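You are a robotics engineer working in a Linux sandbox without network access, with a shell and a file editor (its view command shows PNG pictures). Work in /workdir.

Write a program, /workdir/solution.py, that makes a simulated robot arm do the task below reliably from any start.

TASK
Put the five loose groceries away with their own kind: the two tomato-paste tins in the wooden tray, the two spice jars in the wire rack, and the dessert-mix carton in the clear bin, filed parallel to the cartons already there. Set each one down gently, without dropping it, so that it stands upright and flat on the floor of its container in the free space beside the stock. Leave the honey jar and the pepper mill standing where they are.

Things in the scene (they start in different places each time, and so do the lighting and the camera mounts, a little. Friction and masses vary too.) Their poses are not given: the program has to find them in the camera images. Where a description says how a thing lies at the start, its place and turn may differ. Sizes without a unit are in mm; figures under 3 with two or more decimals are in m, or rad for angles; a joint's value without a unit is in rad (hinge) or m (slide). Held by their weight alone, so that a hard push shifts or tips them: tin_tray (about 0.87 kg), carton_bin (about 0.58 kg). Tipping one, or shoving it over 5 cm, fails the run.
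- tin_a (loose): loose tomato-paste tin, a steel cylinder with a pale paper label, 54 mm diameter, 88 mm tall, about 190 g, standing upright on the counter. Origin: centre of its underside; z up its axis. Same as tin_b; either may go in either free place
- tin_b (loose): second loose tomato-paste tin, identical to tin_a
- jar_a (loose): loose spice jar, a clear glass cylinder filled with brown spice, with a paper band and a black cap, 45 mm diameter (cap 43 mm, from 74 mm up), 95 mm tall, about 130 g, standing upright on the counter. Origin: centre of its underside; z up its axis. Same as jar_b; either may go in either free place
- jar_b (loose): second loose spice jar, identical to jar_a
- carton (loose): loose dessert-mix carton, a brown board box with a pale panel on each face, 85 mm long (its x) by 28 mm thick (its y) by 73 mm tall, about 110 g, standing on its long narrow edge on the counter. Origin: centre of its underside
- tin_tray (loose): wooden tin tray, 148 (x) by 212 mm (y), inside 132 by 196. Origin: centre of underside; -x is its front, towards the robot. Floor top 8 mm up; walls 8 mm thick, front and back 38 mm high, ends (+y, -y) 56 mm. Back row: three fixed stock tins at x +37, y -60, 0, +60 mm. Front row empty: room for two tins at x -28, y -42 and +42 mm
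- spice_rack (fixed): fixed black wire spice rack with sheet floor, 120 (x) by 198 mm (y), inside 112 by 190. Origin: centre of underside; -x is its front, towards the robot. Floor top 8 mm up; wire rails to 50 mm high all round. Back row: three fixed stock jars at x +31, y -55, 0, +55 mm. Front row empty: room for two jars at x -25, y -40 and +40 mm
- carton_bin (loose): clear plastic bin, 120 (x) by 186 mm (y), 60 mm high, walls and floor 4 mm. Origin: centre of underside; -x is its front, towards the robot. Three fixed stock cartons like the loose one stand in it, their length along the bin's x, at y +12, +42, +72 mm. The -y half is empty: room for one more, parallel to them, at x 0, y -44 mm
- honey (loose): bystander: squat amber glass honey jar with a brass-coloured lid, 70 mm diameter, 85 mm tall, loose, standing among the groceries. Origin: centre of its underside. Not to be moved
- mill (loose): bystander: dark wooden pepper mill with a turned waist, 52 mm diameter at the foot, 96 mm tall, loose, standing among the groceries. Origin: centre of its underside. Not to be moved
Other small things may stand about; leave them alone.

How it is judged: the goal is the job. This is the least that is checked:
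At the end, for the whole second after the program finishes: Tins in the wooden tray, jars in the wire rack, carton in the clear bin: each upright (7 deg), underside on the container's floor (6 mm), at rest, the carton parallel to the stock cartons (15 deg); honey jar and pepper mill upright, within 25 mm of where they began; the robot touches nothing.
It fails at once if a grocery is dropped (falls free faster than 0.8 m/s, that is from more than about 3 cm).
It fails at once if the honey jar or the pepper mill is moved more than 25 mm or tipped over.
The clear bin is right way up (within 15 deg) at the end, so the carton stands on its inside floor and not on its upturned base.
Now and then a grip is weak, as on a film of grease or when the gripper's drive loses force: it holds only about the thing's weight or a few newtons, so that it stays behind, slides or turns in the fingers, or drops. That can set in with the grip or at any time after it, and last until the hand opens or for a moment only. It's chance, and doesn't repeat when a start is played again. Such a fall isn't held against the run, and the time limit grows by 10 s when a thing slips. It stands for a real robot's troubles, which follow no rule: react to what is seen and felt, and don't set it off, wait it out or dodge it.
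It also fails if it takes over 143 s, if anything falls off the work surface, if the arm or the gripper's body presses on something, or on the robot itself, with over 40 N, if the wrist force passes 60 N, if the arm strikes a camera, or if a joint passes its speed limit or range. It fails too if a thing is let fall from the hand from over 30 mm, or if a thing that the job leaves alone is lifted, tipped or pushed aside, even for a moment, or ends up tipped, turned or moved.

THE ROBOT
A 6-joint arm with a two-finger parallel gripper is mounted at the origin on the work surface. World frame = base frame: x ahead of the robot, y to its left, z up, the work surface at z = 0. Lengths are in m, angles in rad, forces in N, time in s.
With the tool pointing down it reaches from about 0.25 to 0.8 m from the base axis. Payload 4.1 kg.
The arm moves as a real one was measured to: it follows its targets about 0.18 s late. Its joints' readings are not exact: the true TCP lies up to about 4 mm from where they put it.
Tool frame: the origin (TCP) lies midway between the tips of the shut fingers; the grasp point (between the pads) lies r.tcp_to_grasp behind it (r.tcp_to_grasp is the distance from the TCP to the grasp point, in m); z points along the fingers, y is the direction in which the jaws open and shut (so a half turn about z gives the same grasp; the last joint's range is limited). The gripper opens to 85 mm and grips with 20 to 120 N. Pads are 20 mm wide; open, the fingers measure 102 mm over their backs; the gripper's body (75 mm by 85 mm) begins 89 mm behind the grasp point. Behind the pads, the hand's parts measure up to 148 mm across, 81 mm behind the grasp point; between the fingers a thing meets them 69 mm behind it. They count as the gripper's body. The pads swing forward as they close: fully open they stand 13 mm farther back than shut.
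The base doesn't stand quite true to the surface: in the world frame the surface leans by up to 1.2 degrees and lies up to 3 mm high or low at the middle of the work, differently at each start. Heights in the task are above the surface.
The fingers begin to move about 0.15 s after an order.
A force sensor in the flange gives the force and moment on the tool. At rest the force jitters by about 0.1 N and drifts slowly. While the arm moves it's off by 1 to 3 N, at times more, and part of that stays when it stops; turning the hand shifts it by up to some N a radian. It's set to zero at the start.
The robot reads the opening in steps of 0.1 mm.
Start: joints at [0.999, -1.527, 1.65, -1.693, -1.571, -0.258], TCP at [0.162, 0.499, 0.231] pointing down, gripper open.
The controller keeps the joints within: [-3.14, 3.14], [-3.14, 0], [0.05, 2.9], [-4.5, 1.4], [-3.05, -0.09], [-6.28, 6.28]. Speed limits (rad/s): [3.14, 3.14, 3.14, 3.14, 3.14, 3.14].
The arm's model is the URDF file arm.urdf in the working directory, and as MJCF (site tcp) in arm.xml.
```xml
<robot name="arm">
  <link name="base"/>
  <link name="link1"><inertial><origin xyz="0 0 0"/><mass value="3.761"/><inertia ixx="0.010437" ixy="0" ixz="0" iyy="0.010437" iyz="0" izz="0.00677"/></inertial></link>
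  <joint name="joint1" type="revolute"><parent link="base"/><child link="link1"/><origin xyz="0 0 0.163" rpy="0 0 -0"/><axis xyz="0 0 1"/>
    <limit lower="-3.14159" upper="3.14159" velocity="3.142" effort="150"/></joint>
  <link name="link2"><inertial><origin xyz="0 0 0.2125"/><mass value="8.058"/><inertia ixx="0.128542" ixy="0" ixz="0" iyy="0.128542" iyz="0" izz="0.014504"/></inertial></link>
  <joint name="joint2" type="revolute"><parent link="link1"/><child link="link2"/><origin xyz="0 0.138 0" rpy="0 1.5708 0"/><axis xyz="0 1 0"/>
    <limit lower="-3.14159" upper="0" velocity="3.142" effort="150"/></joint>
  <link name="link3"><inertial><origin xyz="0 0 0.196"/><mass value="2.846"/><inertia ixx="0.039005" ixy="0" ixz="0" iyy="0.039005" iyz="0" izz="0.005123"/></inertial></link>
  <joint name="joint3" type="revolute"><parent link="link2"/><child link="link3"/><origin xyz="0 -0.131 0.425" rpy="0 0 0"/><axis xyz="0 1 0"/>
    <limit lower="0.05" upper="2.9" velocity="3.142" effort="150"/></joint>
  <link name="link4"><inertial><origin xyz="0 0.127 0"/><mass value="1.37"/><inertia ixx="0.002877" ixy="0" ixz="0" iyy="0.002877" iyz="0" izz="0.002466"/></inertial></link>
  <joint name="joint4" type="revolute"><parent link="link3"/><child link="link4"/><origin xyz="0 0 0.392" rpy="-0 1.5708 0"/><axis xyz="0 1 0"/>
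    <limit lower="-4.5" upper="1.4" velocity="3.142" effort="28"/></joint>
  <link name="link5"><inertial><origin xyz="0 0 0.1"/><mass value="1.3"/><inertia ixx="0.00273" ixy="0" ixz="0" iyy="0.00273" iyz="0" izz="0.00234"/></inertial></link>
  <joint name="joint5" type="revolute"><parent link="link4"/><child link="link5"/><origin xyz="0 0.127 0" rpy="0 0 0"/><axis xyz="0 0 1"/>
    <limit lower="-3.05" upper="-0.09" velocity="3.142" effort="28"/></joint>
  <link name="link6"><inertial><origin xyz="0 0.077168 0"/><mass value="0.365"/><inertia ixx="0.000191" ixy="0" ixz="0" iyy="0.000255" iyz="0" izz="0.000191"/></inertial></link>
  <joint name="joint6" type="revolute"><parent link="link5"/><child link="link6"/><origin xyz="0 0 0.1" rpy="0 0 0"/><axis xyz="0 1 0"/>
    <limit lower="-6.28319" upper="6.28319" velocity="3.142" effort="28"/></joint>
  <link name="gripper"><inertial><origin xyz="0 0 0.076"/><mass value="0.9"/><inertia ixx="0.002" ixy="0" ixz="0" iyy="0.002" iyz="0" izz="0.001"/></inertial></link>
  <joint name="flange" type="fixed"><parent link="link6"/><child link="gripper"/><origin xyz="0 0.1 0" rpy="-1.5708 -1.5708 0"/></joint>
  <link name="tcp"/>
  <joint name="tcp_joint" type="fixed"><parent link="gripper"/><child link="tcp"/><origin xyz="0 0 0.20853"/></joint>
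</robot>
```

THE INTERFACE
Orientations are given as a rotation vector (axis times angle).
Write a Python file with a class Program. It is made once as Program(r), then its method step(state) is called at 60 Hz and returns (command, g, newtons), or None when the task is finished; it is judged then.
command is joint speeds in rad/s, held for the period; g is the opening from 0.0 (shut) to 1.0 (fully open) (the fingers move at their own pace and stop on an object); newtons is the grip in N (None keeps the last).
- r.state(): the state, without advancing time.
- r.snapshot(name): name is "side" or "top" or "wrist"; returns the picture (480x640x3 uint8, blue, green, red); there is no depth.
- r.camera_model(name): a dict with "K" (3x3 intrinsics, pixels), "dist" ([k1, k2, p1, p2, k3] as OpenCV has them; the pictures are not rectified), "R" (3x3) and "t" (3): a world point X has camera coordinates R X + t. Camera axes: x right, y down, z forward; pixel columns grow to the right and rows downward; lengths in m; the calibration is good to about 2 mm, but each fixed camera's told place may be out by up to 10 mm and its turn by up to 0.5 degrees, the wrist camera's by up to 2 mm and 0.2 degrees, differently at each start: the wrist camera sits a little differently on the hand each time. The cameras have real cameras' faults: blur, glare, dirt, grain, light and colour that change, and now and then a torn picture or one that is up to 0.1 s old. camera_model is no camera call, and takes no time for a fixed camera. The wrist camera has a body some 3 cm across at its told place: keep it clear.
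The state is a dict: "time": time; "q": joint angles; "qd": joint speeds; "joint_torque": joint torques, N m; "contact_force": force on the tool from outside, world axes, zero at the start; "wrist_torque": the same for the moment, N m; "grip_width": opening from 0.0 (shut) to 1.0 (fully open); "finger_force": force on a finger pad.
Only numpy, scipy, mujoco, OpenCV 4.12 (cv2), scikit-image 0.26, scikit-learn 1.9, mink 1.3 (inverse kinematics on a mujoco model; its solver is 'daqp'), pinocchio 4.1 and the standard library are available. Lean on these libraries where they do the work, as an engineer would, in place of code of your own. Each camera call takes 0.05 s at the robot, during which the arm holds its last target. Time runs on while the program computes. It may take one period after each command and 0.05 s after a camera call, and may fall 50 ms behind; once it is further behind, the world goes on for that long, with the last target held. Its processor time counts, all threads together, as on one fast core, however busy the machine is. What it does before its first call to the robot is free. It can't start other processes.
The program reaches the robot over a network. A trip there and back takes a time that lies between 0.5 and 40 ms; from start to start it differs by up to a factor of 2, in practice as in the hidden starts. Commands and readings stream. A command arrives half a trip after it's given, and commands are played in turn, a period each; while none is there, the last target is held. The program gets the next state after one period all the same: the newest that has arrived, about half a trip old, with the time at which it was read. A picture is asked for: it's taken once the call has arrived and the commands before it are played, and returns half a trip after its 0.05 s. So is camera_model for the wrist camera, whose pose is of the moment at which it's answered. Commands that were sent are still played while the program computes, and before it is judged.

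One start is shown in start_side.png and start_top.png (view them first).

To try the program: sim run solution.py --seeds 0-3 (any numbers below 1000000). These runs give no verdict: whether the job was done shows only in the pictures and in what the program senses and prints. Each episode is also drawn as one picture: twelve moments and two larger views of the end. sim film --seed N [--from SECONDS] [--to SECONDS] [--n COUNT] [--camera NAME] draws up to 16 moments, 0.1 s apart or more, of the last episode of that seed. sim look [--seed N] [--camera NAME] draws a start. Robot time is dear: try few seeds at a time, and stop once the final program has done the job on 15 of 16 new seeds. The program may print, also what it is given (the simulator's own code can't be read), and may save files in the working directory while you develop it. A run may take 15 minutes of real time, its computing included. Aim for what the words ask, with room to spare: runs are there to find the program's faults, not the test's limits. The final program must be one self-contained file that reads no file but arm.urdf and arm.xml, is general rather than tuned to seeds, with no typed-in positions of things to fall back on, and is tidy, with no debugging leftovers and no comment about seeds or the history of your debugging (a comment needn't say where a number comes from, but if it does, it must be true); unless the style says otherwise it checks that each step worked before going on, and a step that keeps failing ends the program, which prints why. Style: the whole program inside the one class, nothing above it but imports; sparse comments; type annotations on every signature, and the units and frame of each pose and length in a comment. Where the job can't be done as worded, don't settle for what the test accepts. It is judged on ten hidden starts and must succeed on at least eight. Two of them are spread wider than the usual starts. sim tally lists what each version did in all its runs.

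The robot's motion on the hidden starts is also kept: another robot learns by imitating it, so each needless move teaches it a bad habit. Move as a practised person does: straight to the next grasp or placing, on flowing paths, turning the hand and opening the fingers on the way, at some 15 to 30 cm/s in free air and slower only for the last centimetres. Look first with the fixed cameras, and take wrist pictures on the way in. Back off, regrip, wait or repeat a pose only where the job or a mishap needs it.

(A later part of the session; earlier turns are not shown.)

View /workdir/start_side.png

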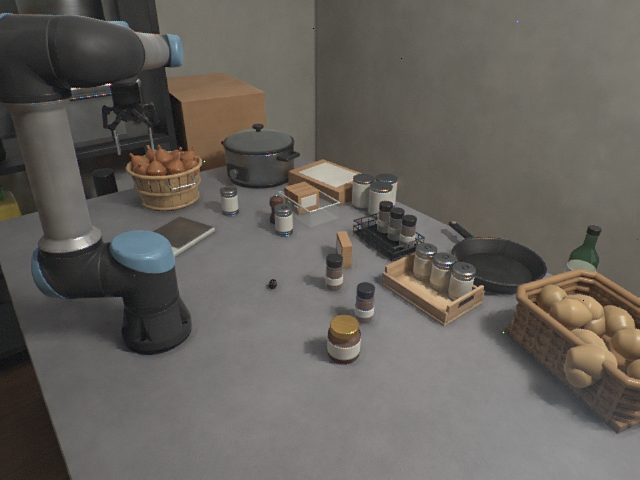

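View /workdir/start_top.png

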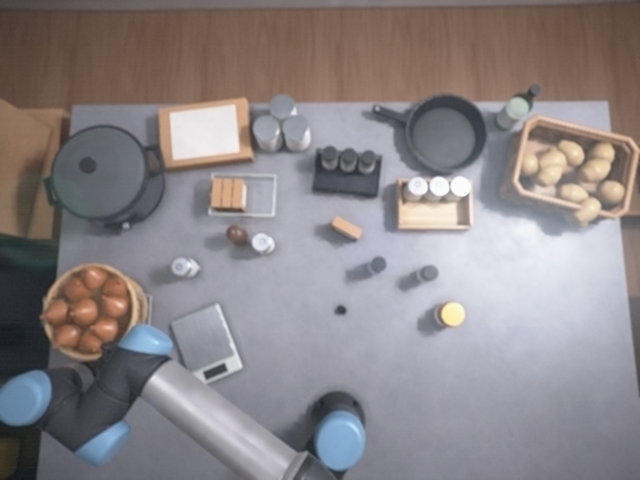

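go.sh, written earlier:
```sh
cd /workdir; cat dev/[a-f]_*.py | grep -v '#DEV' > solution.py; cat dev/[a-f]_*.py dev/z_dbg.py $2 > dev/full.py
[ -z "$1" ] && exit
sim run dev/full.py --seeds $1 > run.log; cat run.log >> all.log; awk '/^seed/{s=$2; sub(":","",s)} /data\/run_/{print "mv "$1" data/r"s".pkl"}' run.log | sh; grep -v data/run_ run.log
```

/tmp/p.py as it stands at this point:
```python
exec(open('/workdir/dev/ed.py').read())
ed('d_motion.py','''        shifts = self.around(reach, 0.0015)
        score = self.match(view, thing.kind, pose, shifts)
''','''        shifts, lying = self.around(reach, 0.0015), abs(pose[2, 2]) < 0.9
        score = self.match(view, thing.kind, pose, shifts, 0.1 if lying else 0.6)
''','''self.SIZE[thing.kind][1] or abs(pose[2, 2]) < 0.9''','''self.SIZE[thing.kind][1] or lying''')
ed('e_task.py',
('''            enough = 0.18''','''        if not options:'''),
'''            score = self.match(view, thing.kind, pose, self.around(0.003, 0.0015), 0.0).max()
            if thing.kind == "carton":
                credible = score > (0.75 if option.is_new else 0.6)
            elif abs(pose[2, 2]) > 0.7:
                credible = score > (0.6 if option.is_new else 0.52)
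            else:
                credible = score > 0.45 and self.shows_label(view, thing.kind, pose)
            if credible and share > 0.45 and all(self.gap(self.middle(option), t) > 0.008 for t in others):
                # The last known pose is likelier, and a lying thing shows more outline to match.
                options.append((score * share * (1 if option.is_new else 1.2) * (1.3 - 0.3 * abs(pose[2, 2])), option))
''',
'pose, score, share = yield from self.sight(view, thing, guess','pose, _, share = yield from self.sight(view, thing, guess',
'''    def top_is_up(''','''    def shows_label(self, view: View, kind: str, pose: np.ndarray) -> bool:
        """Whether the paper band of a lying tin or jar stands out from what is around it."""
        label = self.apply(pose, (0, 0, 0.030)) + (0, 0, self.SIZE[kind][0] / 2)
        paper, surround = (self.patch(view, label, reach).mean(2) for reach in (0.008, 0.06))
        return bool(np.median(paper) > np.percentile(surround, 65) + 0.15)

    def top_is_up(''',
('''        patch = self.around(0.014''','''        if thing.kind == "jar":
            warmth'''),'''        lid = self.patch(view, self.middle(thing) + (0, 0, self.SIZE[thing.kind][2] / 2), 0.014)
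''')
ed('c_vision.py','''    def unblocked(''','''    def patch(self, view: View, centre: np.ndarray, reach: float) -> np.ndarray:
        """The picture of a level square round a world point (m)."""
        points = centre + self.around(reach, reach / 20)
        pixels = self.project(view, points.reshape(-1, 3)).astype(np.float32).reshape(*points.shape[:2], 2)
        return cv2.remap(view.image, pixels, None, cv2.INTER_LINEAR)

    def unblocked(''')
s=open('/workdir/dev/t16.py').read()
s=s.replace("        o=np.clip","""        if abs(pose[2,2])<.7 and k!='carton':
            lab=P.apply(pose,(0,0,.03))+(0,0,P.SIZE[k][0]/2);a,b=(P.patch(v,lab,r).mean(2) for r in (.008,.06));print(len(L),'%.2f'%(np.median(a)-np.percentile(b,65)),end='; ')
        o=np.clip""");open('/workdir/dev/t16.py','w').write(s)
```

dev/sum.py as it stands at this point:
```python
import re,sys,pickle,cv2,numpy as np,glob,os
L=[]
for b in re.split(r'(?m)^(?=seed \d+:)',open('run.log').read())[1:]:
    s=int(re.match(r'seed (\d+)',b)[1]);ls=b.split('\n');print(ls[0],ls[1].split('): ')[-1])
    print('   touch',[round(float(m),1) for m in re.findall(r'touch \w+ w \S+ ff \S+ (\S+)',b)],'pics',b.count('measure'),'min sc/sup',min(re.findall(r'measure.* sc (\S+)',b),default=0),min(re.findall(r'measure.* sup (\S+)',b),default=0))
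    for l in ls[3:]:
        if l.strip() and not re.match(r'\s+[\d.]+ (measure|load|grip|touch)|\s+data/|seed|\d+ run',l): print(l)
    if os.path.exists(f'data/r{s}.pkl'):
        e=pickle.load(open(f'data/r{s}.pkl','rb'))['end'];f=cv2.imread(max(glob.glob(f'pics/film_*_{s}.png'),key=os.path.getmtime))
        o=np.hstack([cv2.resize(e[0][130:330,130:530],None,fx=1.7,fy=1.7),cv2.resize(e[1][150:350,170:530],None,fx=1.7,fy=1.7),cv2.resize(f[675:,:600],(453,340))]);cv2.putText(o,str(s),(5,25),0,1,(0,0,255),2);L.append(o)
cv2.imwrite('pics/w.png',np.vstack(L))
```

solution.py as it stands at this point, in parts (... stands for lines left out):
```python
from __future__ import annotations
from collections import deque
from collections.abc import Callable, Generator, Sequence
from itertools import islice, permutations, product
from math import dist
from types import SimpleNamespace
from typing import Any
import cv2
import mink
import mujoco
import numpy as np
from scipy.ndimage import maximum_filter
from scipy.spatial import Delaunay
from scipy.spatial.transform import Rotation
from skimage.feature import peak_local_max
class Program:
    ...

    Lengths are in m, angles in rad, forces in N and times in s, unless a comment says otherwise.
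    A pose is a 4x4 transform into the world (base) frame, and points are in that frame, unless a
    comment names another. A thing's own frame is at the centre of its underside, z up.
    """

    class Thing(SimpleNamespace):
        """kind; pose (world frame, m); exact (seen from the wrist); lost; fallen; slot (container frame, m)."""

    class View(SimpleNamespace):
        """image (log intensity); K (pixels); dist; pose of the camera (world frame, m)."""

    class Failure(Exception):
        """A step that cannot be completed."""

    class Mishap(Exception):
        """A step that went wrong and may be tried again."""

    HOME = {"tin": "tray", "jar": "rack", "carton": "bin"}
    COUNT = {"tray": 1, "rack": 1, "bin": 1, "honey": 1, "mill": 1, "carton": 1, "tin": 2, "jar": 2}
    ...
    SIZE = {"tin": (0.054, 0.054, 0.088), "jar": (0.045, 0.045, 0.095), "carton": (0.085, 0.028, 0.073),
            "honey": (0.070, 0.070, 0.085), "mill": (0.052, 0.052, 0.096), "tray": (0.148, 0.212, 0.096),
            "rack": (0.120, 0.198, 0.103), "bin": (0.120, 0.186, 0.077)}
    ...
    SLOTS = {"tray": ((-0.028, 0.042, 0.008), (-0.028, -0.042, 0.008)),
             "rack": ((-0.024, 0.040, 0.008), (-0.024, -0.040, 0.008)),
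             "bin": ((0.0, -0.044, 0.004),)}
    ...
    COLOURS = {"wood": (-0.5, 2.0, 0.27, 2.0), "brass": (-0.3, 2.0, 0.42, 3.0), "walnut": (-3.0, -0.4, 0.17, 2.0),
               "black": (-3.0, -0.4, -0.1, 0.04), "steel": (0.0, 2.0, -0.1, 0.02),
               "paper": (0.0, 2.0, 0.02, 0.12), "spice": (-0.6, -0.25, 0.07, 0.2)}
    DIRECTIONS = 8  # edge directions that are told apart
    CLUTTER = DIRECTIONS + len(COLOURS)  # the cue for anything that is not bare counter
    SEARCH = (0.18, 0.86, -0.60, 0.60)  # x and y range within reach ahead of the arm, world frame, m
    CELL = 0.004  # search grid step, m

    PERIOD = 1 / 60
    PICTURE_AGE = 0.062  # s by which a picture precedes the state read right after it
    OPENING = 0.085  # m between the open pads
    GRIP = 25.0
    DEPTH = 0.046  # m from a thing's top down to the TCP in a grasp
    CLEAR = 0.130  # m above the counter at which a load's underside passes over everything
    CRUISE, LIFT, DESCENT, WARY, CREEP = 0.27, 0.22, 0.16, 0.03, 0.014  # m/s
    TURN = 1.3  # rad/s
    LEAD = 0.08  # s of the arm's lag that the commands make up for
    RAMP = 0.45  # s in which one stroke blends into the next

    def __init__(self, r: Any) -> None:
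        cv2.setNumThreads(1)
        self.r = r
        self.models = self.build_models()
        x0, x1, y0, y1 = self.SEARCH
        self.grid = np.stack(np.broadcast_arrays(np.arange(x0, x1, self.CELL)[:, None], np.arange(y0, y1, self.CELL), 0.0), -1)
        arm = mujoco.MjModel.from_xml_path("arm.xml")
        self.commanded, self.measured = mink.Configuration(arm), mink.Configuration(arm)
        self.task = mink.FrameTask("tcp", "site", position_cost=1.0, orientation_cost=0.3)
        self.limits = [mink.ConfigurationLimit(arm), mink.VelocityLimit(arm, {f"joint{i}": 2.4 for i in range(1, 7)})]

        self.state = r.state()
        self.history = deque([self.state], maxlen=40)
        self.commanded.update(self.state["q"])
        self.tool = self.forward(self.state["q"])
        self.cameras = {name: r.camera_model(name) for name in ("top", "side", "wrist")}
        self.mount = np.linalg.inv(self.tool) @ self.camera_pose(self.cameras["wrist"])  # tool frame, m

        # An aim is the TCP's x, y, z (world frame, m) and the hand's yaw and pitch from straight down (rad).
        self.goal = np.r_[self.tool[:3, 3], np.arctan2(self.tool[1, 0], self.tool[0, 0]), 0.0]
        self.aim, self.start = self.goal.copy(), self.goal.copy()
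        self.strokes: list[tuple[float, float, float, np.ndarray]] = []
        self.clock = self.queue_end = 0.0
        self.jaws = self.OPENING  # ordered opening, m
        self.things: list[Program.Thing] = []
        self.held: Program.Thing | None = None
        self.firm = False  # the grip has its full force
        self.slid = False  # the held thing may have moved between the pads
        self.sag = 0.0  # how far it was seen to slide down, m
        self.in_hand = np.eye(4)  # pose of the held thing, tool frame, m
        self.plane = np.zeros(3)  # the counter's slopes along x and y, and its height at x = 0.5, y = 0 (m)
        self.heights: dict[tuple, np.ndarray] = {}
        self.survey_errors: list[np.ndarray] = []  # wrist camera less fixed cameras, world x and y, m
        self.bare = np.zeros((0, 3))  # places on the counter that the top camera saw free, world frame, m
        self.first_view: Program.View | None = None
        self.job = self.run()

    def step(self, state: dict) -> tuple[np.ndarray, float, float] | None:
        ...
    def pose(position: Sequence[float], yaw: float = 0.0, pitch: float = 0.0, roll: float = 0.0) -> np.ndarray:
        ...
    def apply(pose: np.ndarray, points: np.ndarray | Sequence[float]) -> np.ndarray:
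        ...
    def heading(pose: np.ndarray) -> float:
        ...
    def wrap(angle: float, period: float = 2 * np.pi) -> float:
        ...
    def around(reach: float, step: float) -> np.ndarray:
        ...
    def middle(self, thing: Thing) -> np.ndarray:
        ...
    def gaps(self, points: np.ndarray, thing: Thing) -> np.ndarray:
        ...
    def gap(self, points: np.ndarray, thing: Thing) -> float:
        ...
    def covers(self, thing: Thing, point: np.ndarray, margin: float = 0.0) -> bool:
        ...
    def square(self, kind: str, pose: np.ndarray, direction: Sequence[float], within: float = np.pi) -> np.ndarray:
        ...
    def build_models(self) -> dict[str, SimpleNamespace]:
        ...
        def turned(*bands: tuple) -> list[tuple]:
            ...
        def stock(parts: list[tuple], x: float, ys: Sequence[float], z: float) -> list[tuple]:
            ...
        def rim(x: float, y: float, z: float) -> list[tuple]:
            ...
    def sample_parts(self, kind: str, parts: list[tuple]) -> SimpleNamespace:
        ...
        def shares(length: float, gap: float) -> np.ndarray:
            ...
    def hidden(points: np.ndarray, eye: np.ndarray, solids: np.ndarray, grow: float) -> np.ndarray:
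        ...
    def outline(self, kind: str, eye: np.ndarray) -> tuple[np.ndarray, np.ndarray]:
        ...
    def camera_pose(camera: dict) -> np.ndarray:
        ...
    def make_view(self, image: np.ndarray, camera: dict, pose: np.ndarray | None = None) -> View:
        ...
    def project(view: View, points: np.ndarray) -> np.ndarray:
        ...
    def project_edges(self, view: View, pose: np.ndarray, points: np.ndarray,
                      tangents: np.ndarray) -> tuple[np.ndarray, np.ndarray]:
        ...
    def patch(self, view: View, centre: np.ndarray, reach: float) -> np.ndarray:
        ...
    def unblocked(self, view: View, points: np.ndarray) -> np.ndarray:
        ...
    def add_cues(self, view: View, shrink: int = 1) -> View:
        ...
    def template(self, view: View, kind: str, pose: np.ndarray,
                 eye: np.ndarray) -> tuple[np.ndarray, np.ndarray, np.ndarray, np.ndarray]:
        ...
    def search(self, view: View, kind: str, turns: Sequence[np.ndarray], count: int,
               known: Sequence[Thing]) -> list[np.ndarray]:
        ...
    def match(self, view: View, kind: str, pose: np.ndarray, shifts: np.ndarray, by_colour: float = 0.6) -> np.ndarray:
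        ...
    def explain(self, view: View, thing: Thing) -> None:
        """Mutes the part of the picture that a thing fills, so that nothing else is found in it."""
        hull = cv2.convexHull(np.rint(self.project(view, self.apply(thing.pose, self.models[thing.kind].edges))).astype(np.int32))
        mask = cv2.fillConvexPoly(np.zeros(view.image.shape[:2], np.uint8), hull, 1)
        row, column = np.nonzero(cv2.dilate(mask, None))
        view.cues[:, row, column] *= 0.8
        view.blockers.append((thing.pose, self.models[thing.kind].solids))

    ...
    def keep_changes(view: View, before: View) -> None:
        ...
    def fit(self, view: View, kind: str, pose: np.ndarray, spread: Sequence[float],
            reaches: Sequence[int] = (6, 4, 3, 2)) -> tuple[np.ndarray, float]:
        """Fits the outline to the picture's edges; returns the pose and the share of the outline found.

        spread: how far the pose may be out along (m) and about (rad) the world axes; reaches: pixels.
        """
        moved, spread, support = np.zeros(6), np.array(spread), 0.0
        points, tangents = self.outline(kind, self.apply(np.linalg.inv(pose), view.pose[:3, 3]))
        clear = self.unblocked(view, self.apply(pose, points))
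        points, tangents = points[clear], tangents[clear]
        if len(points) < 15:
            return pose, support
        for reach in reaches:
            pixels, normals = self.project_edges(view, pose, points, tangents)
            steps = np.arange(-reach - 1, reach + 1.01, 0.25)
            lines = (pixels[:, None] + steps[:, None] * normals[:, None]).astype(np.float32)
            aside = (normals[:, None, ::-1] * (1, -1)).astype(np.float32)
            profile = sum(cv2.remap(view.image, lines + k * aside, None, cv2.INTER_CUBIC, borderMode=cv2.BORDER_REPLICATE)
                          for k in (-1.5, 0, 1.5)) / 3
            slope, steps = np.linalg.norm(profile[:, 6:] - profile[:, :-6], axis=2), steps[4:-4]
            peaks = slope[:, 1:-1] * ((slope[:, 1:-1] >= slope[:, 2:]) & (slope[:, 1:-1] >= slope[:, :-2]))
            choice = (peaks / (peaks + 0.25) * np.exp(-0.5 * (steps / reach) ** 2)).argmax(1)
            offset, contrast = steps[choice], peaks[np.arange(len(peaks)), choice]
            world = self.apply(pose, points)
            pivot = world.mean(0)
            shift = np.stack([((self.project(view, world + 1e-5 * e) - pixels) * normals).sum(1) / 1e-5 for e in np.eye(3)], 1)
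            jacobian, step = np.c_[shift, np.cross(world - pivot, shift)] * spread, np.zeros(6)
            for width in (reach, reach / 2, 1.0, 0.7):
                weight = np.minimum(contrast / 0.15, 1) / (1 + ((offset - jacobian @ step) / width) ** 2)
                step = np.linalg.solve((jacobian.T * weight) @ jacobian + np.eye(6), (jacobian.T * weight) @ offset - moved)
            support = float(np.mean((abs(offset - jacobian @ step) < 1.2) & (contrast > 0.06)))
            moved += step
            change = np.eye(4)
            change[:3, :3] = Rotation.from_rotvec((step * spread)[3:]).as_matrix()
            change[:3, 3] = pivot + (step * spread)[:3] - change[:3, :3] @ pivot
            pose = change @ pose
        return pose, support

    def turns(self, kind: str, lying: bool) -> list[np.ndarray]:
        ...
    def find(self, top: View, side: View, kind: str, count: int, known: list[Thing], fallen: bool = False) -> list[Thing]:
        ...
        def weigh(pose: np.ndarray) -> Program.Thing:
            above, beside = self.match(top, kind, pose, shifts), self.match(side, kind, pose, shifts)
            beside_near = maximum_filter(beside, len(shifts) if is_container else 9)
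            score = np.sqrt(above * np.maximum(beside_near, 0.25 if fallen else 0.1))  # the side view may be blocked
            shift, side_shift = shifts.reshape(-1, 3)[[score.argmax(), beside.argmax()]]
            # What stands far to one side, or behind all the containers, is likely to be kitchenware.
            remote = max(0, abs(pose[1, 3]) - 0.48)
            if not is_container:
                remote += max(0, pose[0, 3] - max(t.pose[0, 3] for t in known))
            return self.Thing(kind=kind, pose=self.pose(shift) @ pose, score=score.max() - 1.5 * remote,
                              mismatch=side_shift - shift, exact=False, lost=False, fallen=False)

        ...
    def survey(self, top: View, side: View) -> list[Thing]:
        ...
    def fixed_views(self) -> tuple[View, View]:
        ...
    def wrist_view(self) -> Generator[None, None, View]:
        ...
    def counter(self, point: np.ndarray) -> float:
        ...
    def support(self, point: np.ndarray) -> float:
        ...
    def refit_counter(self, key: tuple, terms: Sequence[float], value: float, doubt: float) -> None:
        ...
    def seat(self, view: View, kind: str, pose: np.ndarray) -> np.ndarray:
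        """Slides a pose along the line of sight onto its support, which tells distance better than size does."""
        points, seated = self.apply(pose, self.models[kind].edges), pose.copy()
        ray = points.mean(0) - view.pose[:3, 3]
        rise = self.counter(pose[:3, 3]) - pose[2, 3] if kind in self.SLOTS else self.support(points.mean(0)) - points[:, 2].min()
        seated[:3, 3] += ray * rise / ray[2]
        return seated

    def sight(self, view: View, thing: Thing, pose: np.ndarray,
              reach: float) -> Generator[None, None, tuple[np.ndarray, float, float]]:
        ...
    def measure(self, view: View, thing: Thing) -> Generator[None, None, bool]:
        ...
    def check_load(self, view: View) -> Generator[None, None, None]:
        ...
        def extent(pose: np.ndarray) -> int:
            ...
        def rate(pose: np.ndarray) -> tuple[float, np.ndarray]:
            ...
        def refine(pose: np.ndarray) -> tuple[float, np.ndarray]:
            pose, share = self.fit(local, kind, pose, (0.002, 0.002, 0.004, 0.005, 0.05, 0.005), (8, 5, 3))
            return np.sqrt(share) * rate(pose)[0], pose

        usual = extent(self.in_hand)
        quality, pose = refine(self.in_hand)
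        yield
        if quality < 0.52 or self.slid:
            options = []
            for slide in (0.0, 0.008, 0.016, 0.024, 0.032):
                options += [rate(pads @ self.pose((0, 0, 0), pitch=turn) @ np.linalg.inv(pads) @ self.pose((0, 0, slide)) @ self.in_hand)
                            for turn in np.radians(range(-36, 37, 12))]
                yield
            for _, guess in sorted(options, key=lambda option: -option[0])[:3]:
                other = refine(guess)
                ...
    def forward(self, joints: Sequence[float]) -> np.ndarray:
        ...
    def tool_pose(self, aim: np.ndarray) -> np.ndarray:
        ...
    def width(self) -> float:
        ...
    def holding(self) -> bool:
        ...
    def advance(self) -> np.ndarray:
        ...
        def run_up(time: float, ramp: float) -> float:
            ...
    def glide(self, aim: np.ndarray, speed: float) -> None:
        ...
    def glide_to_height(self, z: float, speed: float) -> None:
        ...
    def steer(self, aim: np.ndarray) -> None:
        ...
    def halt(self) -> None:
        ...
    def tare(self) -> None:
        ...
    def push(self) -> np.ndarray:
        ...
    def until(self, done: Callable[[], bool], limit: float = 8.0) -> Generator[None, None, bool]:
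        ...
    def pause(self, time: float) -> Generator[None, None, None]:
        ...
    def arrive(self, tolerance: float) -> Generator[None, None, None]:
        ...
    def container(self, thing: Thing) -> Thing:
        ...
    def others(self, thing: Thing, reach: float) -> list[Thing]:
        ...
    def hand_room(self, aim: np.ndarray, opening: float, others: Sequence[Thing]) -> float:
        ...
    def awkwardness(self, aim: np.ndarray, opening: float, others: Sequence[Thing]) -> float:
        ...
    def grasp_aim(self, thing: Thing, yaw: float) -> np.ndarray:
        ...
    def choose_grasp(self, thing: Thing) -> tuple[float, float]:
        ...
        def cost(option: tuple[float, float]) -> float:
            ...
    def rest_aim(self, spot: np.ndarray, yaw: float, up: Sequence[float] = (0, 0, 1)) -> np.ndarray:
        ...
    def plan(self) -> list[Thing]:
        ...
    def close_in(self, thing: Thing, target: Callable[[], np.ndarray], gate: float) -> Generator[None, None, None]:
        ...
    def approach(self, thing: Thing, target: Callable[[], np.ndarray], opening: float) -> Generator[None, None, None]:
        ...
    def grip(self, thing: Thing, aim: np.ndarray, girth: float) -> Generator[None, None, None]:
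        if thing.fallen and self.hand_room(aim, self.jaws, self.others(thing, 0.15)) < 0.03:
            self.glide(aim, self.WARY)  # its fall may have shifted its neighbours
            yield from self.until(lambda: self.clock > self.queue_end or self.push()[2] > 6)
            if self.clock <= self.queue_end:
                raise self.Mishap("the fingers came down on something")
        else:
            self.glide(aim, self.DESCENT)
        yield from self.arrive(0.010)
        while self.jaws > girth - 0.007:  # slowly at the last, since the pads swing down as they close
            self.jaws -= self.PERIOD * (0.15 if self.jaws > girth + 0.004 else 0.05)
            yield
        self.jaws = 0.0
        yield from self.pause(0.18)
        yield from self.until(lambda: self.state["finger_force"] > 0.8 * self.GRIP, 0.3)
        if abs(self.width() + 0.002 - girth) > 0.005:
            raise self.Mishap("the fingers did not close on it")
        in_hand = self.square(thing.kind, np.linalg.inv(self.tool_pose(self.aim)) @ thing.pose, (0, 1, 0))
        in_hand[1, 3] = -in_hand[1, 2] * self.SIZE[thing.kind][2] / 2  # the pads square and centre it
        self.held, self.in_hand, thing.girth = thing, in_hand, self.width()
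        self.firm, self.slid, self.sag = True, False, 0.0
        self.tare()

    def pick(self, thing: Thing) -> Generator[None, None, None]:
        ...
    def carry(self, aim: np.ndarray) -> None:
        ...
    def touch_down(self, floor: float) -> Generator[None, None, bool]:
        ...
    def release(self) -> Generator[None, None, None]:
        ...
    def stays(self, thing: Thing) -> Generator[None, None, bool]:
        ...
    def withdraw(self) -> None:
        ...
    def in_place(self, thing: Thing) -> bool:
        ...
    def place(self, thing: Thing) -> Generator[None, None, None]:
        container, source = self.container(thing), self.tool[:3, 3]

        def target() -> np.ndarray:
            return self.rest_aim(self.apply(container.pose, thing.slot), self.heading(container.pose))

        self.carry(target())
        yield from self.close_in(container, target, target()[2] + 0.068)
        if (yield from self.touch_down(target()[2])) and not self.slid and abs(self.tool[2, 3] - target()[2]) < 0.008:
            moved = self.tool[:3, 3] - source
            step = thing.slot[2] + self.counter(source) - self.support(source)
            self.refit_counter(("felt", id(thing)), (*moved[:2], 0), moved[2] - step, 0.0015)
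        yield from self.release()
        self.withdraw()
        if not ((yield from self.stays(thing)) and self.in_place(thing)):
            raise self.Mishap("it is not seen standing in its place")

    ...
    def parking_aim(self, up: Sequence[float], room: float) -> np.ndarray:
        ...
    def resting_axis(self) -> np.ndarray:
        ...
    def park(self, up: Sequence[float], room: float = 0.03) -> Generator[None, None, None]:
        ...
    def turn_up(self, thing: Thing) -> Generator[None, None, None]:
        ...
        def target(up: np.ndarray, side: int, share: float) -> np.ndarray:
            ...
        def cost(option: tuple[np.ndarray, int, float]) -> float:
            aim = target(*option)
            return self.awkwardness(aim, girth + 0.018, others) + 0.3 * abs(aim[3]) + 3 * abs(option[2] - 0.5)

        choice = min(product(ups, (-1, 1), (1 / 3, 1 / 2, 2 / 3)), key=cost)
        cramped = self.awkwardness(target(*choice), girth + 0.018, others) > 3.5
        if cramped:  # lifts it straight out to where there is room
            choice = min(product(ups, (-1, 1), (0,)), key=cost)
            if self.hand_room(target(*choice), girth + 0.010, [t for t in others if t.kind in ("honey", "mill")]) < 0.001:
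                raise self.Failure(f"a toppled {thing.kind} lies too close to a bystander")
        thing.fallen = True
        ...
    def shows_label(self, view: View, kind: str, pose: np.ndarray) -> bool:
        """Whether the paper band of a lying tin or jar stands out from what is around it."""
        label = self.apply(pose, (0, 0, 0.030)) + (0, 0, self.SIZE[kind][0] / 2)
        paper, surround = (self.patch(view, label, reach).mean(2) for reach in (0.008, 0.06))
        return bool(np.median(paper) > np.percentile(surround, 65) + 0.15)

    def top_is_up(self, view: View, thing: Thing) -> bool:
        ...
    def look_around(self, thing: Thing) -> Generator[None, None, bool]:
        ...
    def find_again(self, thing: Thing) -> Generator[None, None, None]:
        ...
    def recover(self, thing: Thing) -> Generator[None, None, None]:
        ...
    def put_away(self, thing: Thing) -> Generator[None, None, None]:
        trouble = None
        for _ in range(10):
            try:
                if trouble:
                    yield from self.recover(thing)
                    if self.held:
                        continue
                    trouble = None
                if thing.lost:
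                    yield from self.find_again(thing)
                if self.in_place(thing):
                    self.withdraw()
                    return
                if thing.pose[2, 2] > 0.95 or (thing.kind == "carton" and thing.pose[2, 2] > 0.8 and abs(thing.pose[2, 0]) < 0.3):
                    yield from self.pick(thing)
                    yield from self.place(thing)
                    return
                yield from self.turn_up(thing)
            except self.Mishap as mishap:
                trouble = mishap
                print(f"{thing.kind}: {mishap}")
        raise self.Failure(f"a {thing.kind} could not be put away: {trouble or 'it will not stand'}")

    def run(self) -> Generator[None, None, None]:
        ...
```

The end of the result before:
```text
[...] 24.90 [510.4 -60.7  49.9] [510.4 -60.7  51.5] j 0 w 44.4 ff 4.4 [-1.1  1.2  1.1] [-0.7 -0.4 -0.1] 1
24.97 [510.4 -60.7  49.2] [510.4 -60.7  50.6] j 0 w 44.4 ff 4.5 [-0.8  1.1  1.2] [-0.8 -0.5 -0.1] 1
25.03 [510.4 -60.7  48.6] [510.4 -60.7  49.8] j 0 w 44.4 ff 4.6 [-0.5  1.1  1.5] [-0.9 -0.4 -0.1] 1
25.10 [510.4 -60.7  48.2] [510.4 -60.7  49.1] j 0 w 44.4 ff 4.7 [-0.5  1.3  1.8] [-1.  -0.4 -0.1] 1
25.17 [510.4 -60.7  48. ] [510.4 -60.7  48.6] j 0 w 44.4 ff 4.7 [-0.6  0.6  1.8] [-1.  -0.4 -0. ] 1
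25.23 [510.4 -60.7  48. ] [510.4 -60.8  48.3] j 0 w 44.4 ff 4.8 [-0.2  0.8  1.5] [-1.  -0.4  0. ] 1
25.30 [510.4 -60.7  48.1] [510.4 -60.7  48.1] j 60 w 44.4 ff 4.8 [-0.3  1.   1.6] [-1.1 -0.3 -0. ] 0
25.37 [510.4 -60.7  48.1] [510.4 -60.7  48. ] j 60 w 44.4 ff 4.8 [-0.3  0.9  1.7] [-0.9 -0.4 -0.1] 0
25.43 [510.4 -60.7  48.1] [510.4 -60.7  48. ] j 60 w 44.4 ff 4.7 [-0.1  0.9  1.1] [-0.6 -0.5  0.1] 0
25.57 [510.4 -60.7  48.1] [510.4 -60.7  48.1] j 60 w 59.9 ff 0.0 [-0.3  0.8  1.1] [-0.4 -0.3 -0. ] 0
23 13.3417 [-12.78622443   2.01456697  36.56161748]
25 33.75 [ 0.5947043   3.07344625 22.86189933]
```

```bash
cd /workdir; cat > /tmp/p.py <<'E'
exec(open('/workdir/dev/ed.py').read())
ed('e_task.py',
'''            self.jaws -= self.PERIOD * (0.15 if self.jaws > girth + 0.004 else 0.05)
''','''            settled = self.clock > self.queue_end + 0.6 * self.RAMP and dist(self.aim[:3], self.goal[:3]) < 0.001
            self.jaws -= self.PERIOD * (0.15 if self.jaws > girth + 0.005 else 0.05 * settled)
''',
'surround, 65) + 0.15','surround, 65) + 0.25',
'''            if self.hand_room(target(*choice), girth + 0.010, [t for t in others if t.kind in ("honey", "mill")]) < 0.001:
                raise self.Failure(f"a toppled {thing.kind} lies too close to a bystander")
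''','''            if self.hand_room(target(*choice), girth + 0.010, [t for t in others if t.kind in ("honey", "mill")]) < 0.001:
                raise self.Failure(f"a toppled {thing.kind} lies too close to a bystander")
''',
'''                raise self.Mishap("the fingers came down on something")
''','''                thing.blocked += 1
                if thing.blocked > 2:
                    raise self.Failure(f"there is no room for the fingers round a fallen {thing.kind}")
                raise self.Mishap("the fingers came down on something")
''')
ed('b_init.py','0.16, 0.03, 0.014','0.16, 0.022, 0.014',
'''    PERIOD = 1 / 60
''','''    PERIOD = 1 / 60  # s
''','GRIP = 25.0','GRIP = 25.0  # N',
'''        self.tool = self.forward(self.state["q"])
''','''        self.tool = self.forward(self.state["q"])  # pose of the TCP, world frame, m
''',
'''self.cameras["wrist"])  # tool frame, m''','''self.cameras["wrist"])  # wrist camera, tool frame, m''',
'''        self.strokes: list[tuple[float, float, float, np.ndarray]] = []
''','''        self.strokes: list[tuple[float, float, float, np.ndarray]] = []  # start, duration, ramp (s), change of aim
''')
ed('c_vision.py','lost=False, fallen=False)','lost=False, fallen=False, blocked=0)')
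ed('a_head.py',
('        """kind; pose','    class Failure'),'''        """A grocery, container or bystander.

        kind; pose (world frame, m); surveyed (x and y by the fixed cameras, world frame, m); score and
        mismatch (side view less top view, world frame, m) of that sighting; slot (container frame, m);
        girth (between the pads, m); exact (seen from the wrist); lost; fallen; blocked (grasps that met something).
        """

    class View(SimpleNamespace):
        """A picture.

        image (log intensity); K (pixels); dist; pose of the camera and, for the wrist, of the tool (world
        frame, m); blockers (poses and solids that may hide things); cues (maps, shrink times smaller).
        """

''')
E
python3 /tmp/p.py; sh dev/go.sh; awk 'length>125{print NR": "length}' solution.py; grep -n -i "dbg\|seed\|print(" solution.py; python3 - <<'E'
import ast,re
s=open('/workdir/solution.py').read();t=ast.parse(s)
print([type(n).__name__ for n in t.body if not isinstance(n,(ast.Import,ast.ImportFrom))])
for n in ast.walk(t):
    if isinstance(n,ast.FunctionDef):
        if n.returns is None or any(a.annotation is None and a.arg!='self' for a in n.args.args):print('ann',n.name)
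        if len(re.findall(r'\b'+n.name+r'\b',s))<2:print('unused',n.name)
        st={x.id for x in ast.walk(n) if isinstance(x,ast.Name) and isinstance(x.ctx,ast.Store)}|{a.arg for a in n.args.args};ld={x.id for x in ast.walk(n) if isinstance(x,ast.Name) and isinstance(x.ctx,ast.Load)}
        if st-ld-{'_'}:print(n.name,st-ld)
    if isinstance(n,(ast.Import,ast.ImportFrom)):
        for a in n.names:
            if len(re.findall(r'\b'+(a.asname or a.name)+r'\b',s))<2:print('imp',a.name)
for a in set(re.findall(r'self\.(\w+)',s))|set(re.findall(r'(?m)^    ([A-Z_]+) =',s)):
    if len(re.findall(r'\b'+a+r'\b',s))<2:print('attr',a)
E
```

```text
85: 127
414: 130
452: 127
568: 130
630: 137
906: 128
1122: 130
125:            print(f"Stopped: {failure}.")
1095:                print(f"{thing.kind}: {mishap}")
1129:                print(f"{thing.kind}: {mishap}")
['ClassDef']
imp annotations
unused __init__
```

```bash
cd /workdir; for n in 85 414 452 568 630 906 1122; do sed -n ${n}p solution.py; done; cat > /tmp/p.py <<'E'
exec(open('/workdir/dev/ed.py').read())
ed('b_init.py','''        self.grid = np.stack(np.broadcast_arrays(np.arange(x0, x1, self.CELL)[:, None], np.arange(y0, y1, self.CELL), 0.0), -1)
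''','''        xs, ys = np.arange(x0, x1, self.CELL), np.arange(y0, y1, self.CELL)
        self.grid = np.stack(np.broadcast_arrays(xs[:, None], ys, 0.0), -1)  # world frame, m
''')
ed('c_vision.py','''        hull = cv2.convexHull(np.rint(self.project(view, self.apply(thing.pose, self.models[thing.kind].edges))).astype(np.int32))
''','''        pixels = self.project(view, self.apply(thing.pose, self.models[thing.kind].edges))
        hull = cv2.convexHull(np.rint(pixels).astype(np.int32))
''','''.sum(1) / 1e-5 for e in np.eye(3)], 1)''','''.sum(1) / 1e-5
                              for e in np.eye(3)], 1)''')
ed('d_motion.py','''        rise = self.counter(pose[:3, 3]) - pose[2, 3] if kind in self.SLOTS else self.support(points.mean(0)) - points[:, 2].min()
''','''        if kind in self.SLOTS:
            rise = self.counter(pose[:3, 3]) - pose[2, 3]
        else:
            rise = self.support(points.mean(0)) - points[:, 2].min()
''',('''                options += [rate(pads''','''                yield
            for _, guess'''),'''                hanging = np.linalg.inv(pads) @ self.pose((0, 0, slide)) @ self.in_hand
                options += [rate(pads @ self.pose((0, 0, 0), pitch=turn) @ hanging)
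                            for turn in np.radians(range(-36, 37, 12))]
''')
ed('e_task.py','''        if (yield from self.touch_down(target()[2])) and not self.slid''','''        felt = yield from self.touch_down(target()[2])
        if felt and not self.slid''',
'''                if thing.pose[2, 2] > 0.95 or (thing.kind == "carton" and thing.pose[2, 2] > 0.8 and abs(thing.pose[2, 0]) < 0.3):
''','''                pads_right_it = thing.kind == "carton" and thing.pose[2, 2] > 0.8 and abs(thing.pose[2, 0]) < 0.3
                if thing.pose[2, 2] > 0.95 or pads_right_it:
''')
E
python3 /tmp/p.py; sh dev/go.sh; cat > dev/fin.py <<'E'
import sys,glob,os,cv2,numpy as np
L=[]
for s in range(int(sys.argv[1]),int(sys.argv[2])+1):
    f=cv2.imread(max(glob.glob(f'pics/film_*_{s}.png'),key=os.path.getmtime))[675:].copy();cv2.putText(f,str(s),(5,50),0,1,(0,0,255),2);L.append(f)
cv2.imwrite('pics/w.png',np.vstack(L))
E
md5sum solution.py; sim run solution.py --seeds 200-203 | tee final.log; python3 dev/fin.py 200 203
```

View /workdir/pics/w.png

```text
        self.grid = np.stack(np.broadcast_arrays(np.arange(x0, x1, self.CELL)[:, None], np.arange(y0, y1, self.CELL), 0.0), -1)
        hull = cv2.convexHull(np.rint(self.project(view, self.apply(thing.pose, self.models[thing.kind].edges))).astype(np.int32))
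            shift = np.stack([((self.project(view, world + 1e-5 * e) - pixels) * normals).sum(1) / 1e-5 for e in np.eye(3)], 1)
        rise = self.counter(pose[:3, 3]) - pose[2, 3] if kind in self.SLOTS else self.support(points.mean(0)) - points[:, 2].min()
                options += [rate(pads @ self.pose((0, 0, 0), pitch=turn) @ np.linalg.inv(pads) @ self.pose((0, 0, slide)) @ self.in_hand)
        thing.pose[2, 3] += self.support(self.middle(thing)) - self.apply(thing.pose, self.models[thing.kind].edges)[:, 2].min()
                if thing.pose[2, 2] > 0.95 or (thing.kind == "carton" and thing.pose[2, 2] > 0.8 and abs(thing.pose[2, 0]) < 0.3):
012a884ca5725528a4da912b05dedd6b  solution.py
seed 200: ran (36.77 s, 1.09 s of it while the program computed)
  peaks (forces smoothed over 0.04 s; joint_speed as a share of its limit): {'wrist_N': 17.4, 'joint_speed': 0.5}
seed 201: ran (38.08 s, 1.15 s of it while the program computed)
  peaks (forces smoothed over 0.04 s; joint_speed as a share of its limit): {'wrist_N': 12.7, 'joint_speed': 0.25}
seed 202: ran (38.39 s, 1.01 s of it while the program computed)
  peaks (forces smoothed over 0.04 s; joint_speed as a share of its limit): {'wrist_N': 16.62, 'joint_speed': 0.24}
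  printed:
    carton: the grip is weak
seed 203: ran (36.34 s, 0.92 s of it while the program computed)
  peaks (forces smoothed over 0.04 s; joint_speed as a share of its limit): {'wrist_N': 12.34, 'joint_speed': 0.24}
seed 200 drawn, picture: /workdir/pics/film_85_200.png
seed 201 drawn, picture: /workdir/pics/film_85_201.png
seed 202 drawn, picture: /workdir/pics/film_85_202.png
seed 203 drawn, picture: /workdir/pics/film_85_203.png
4 run
```

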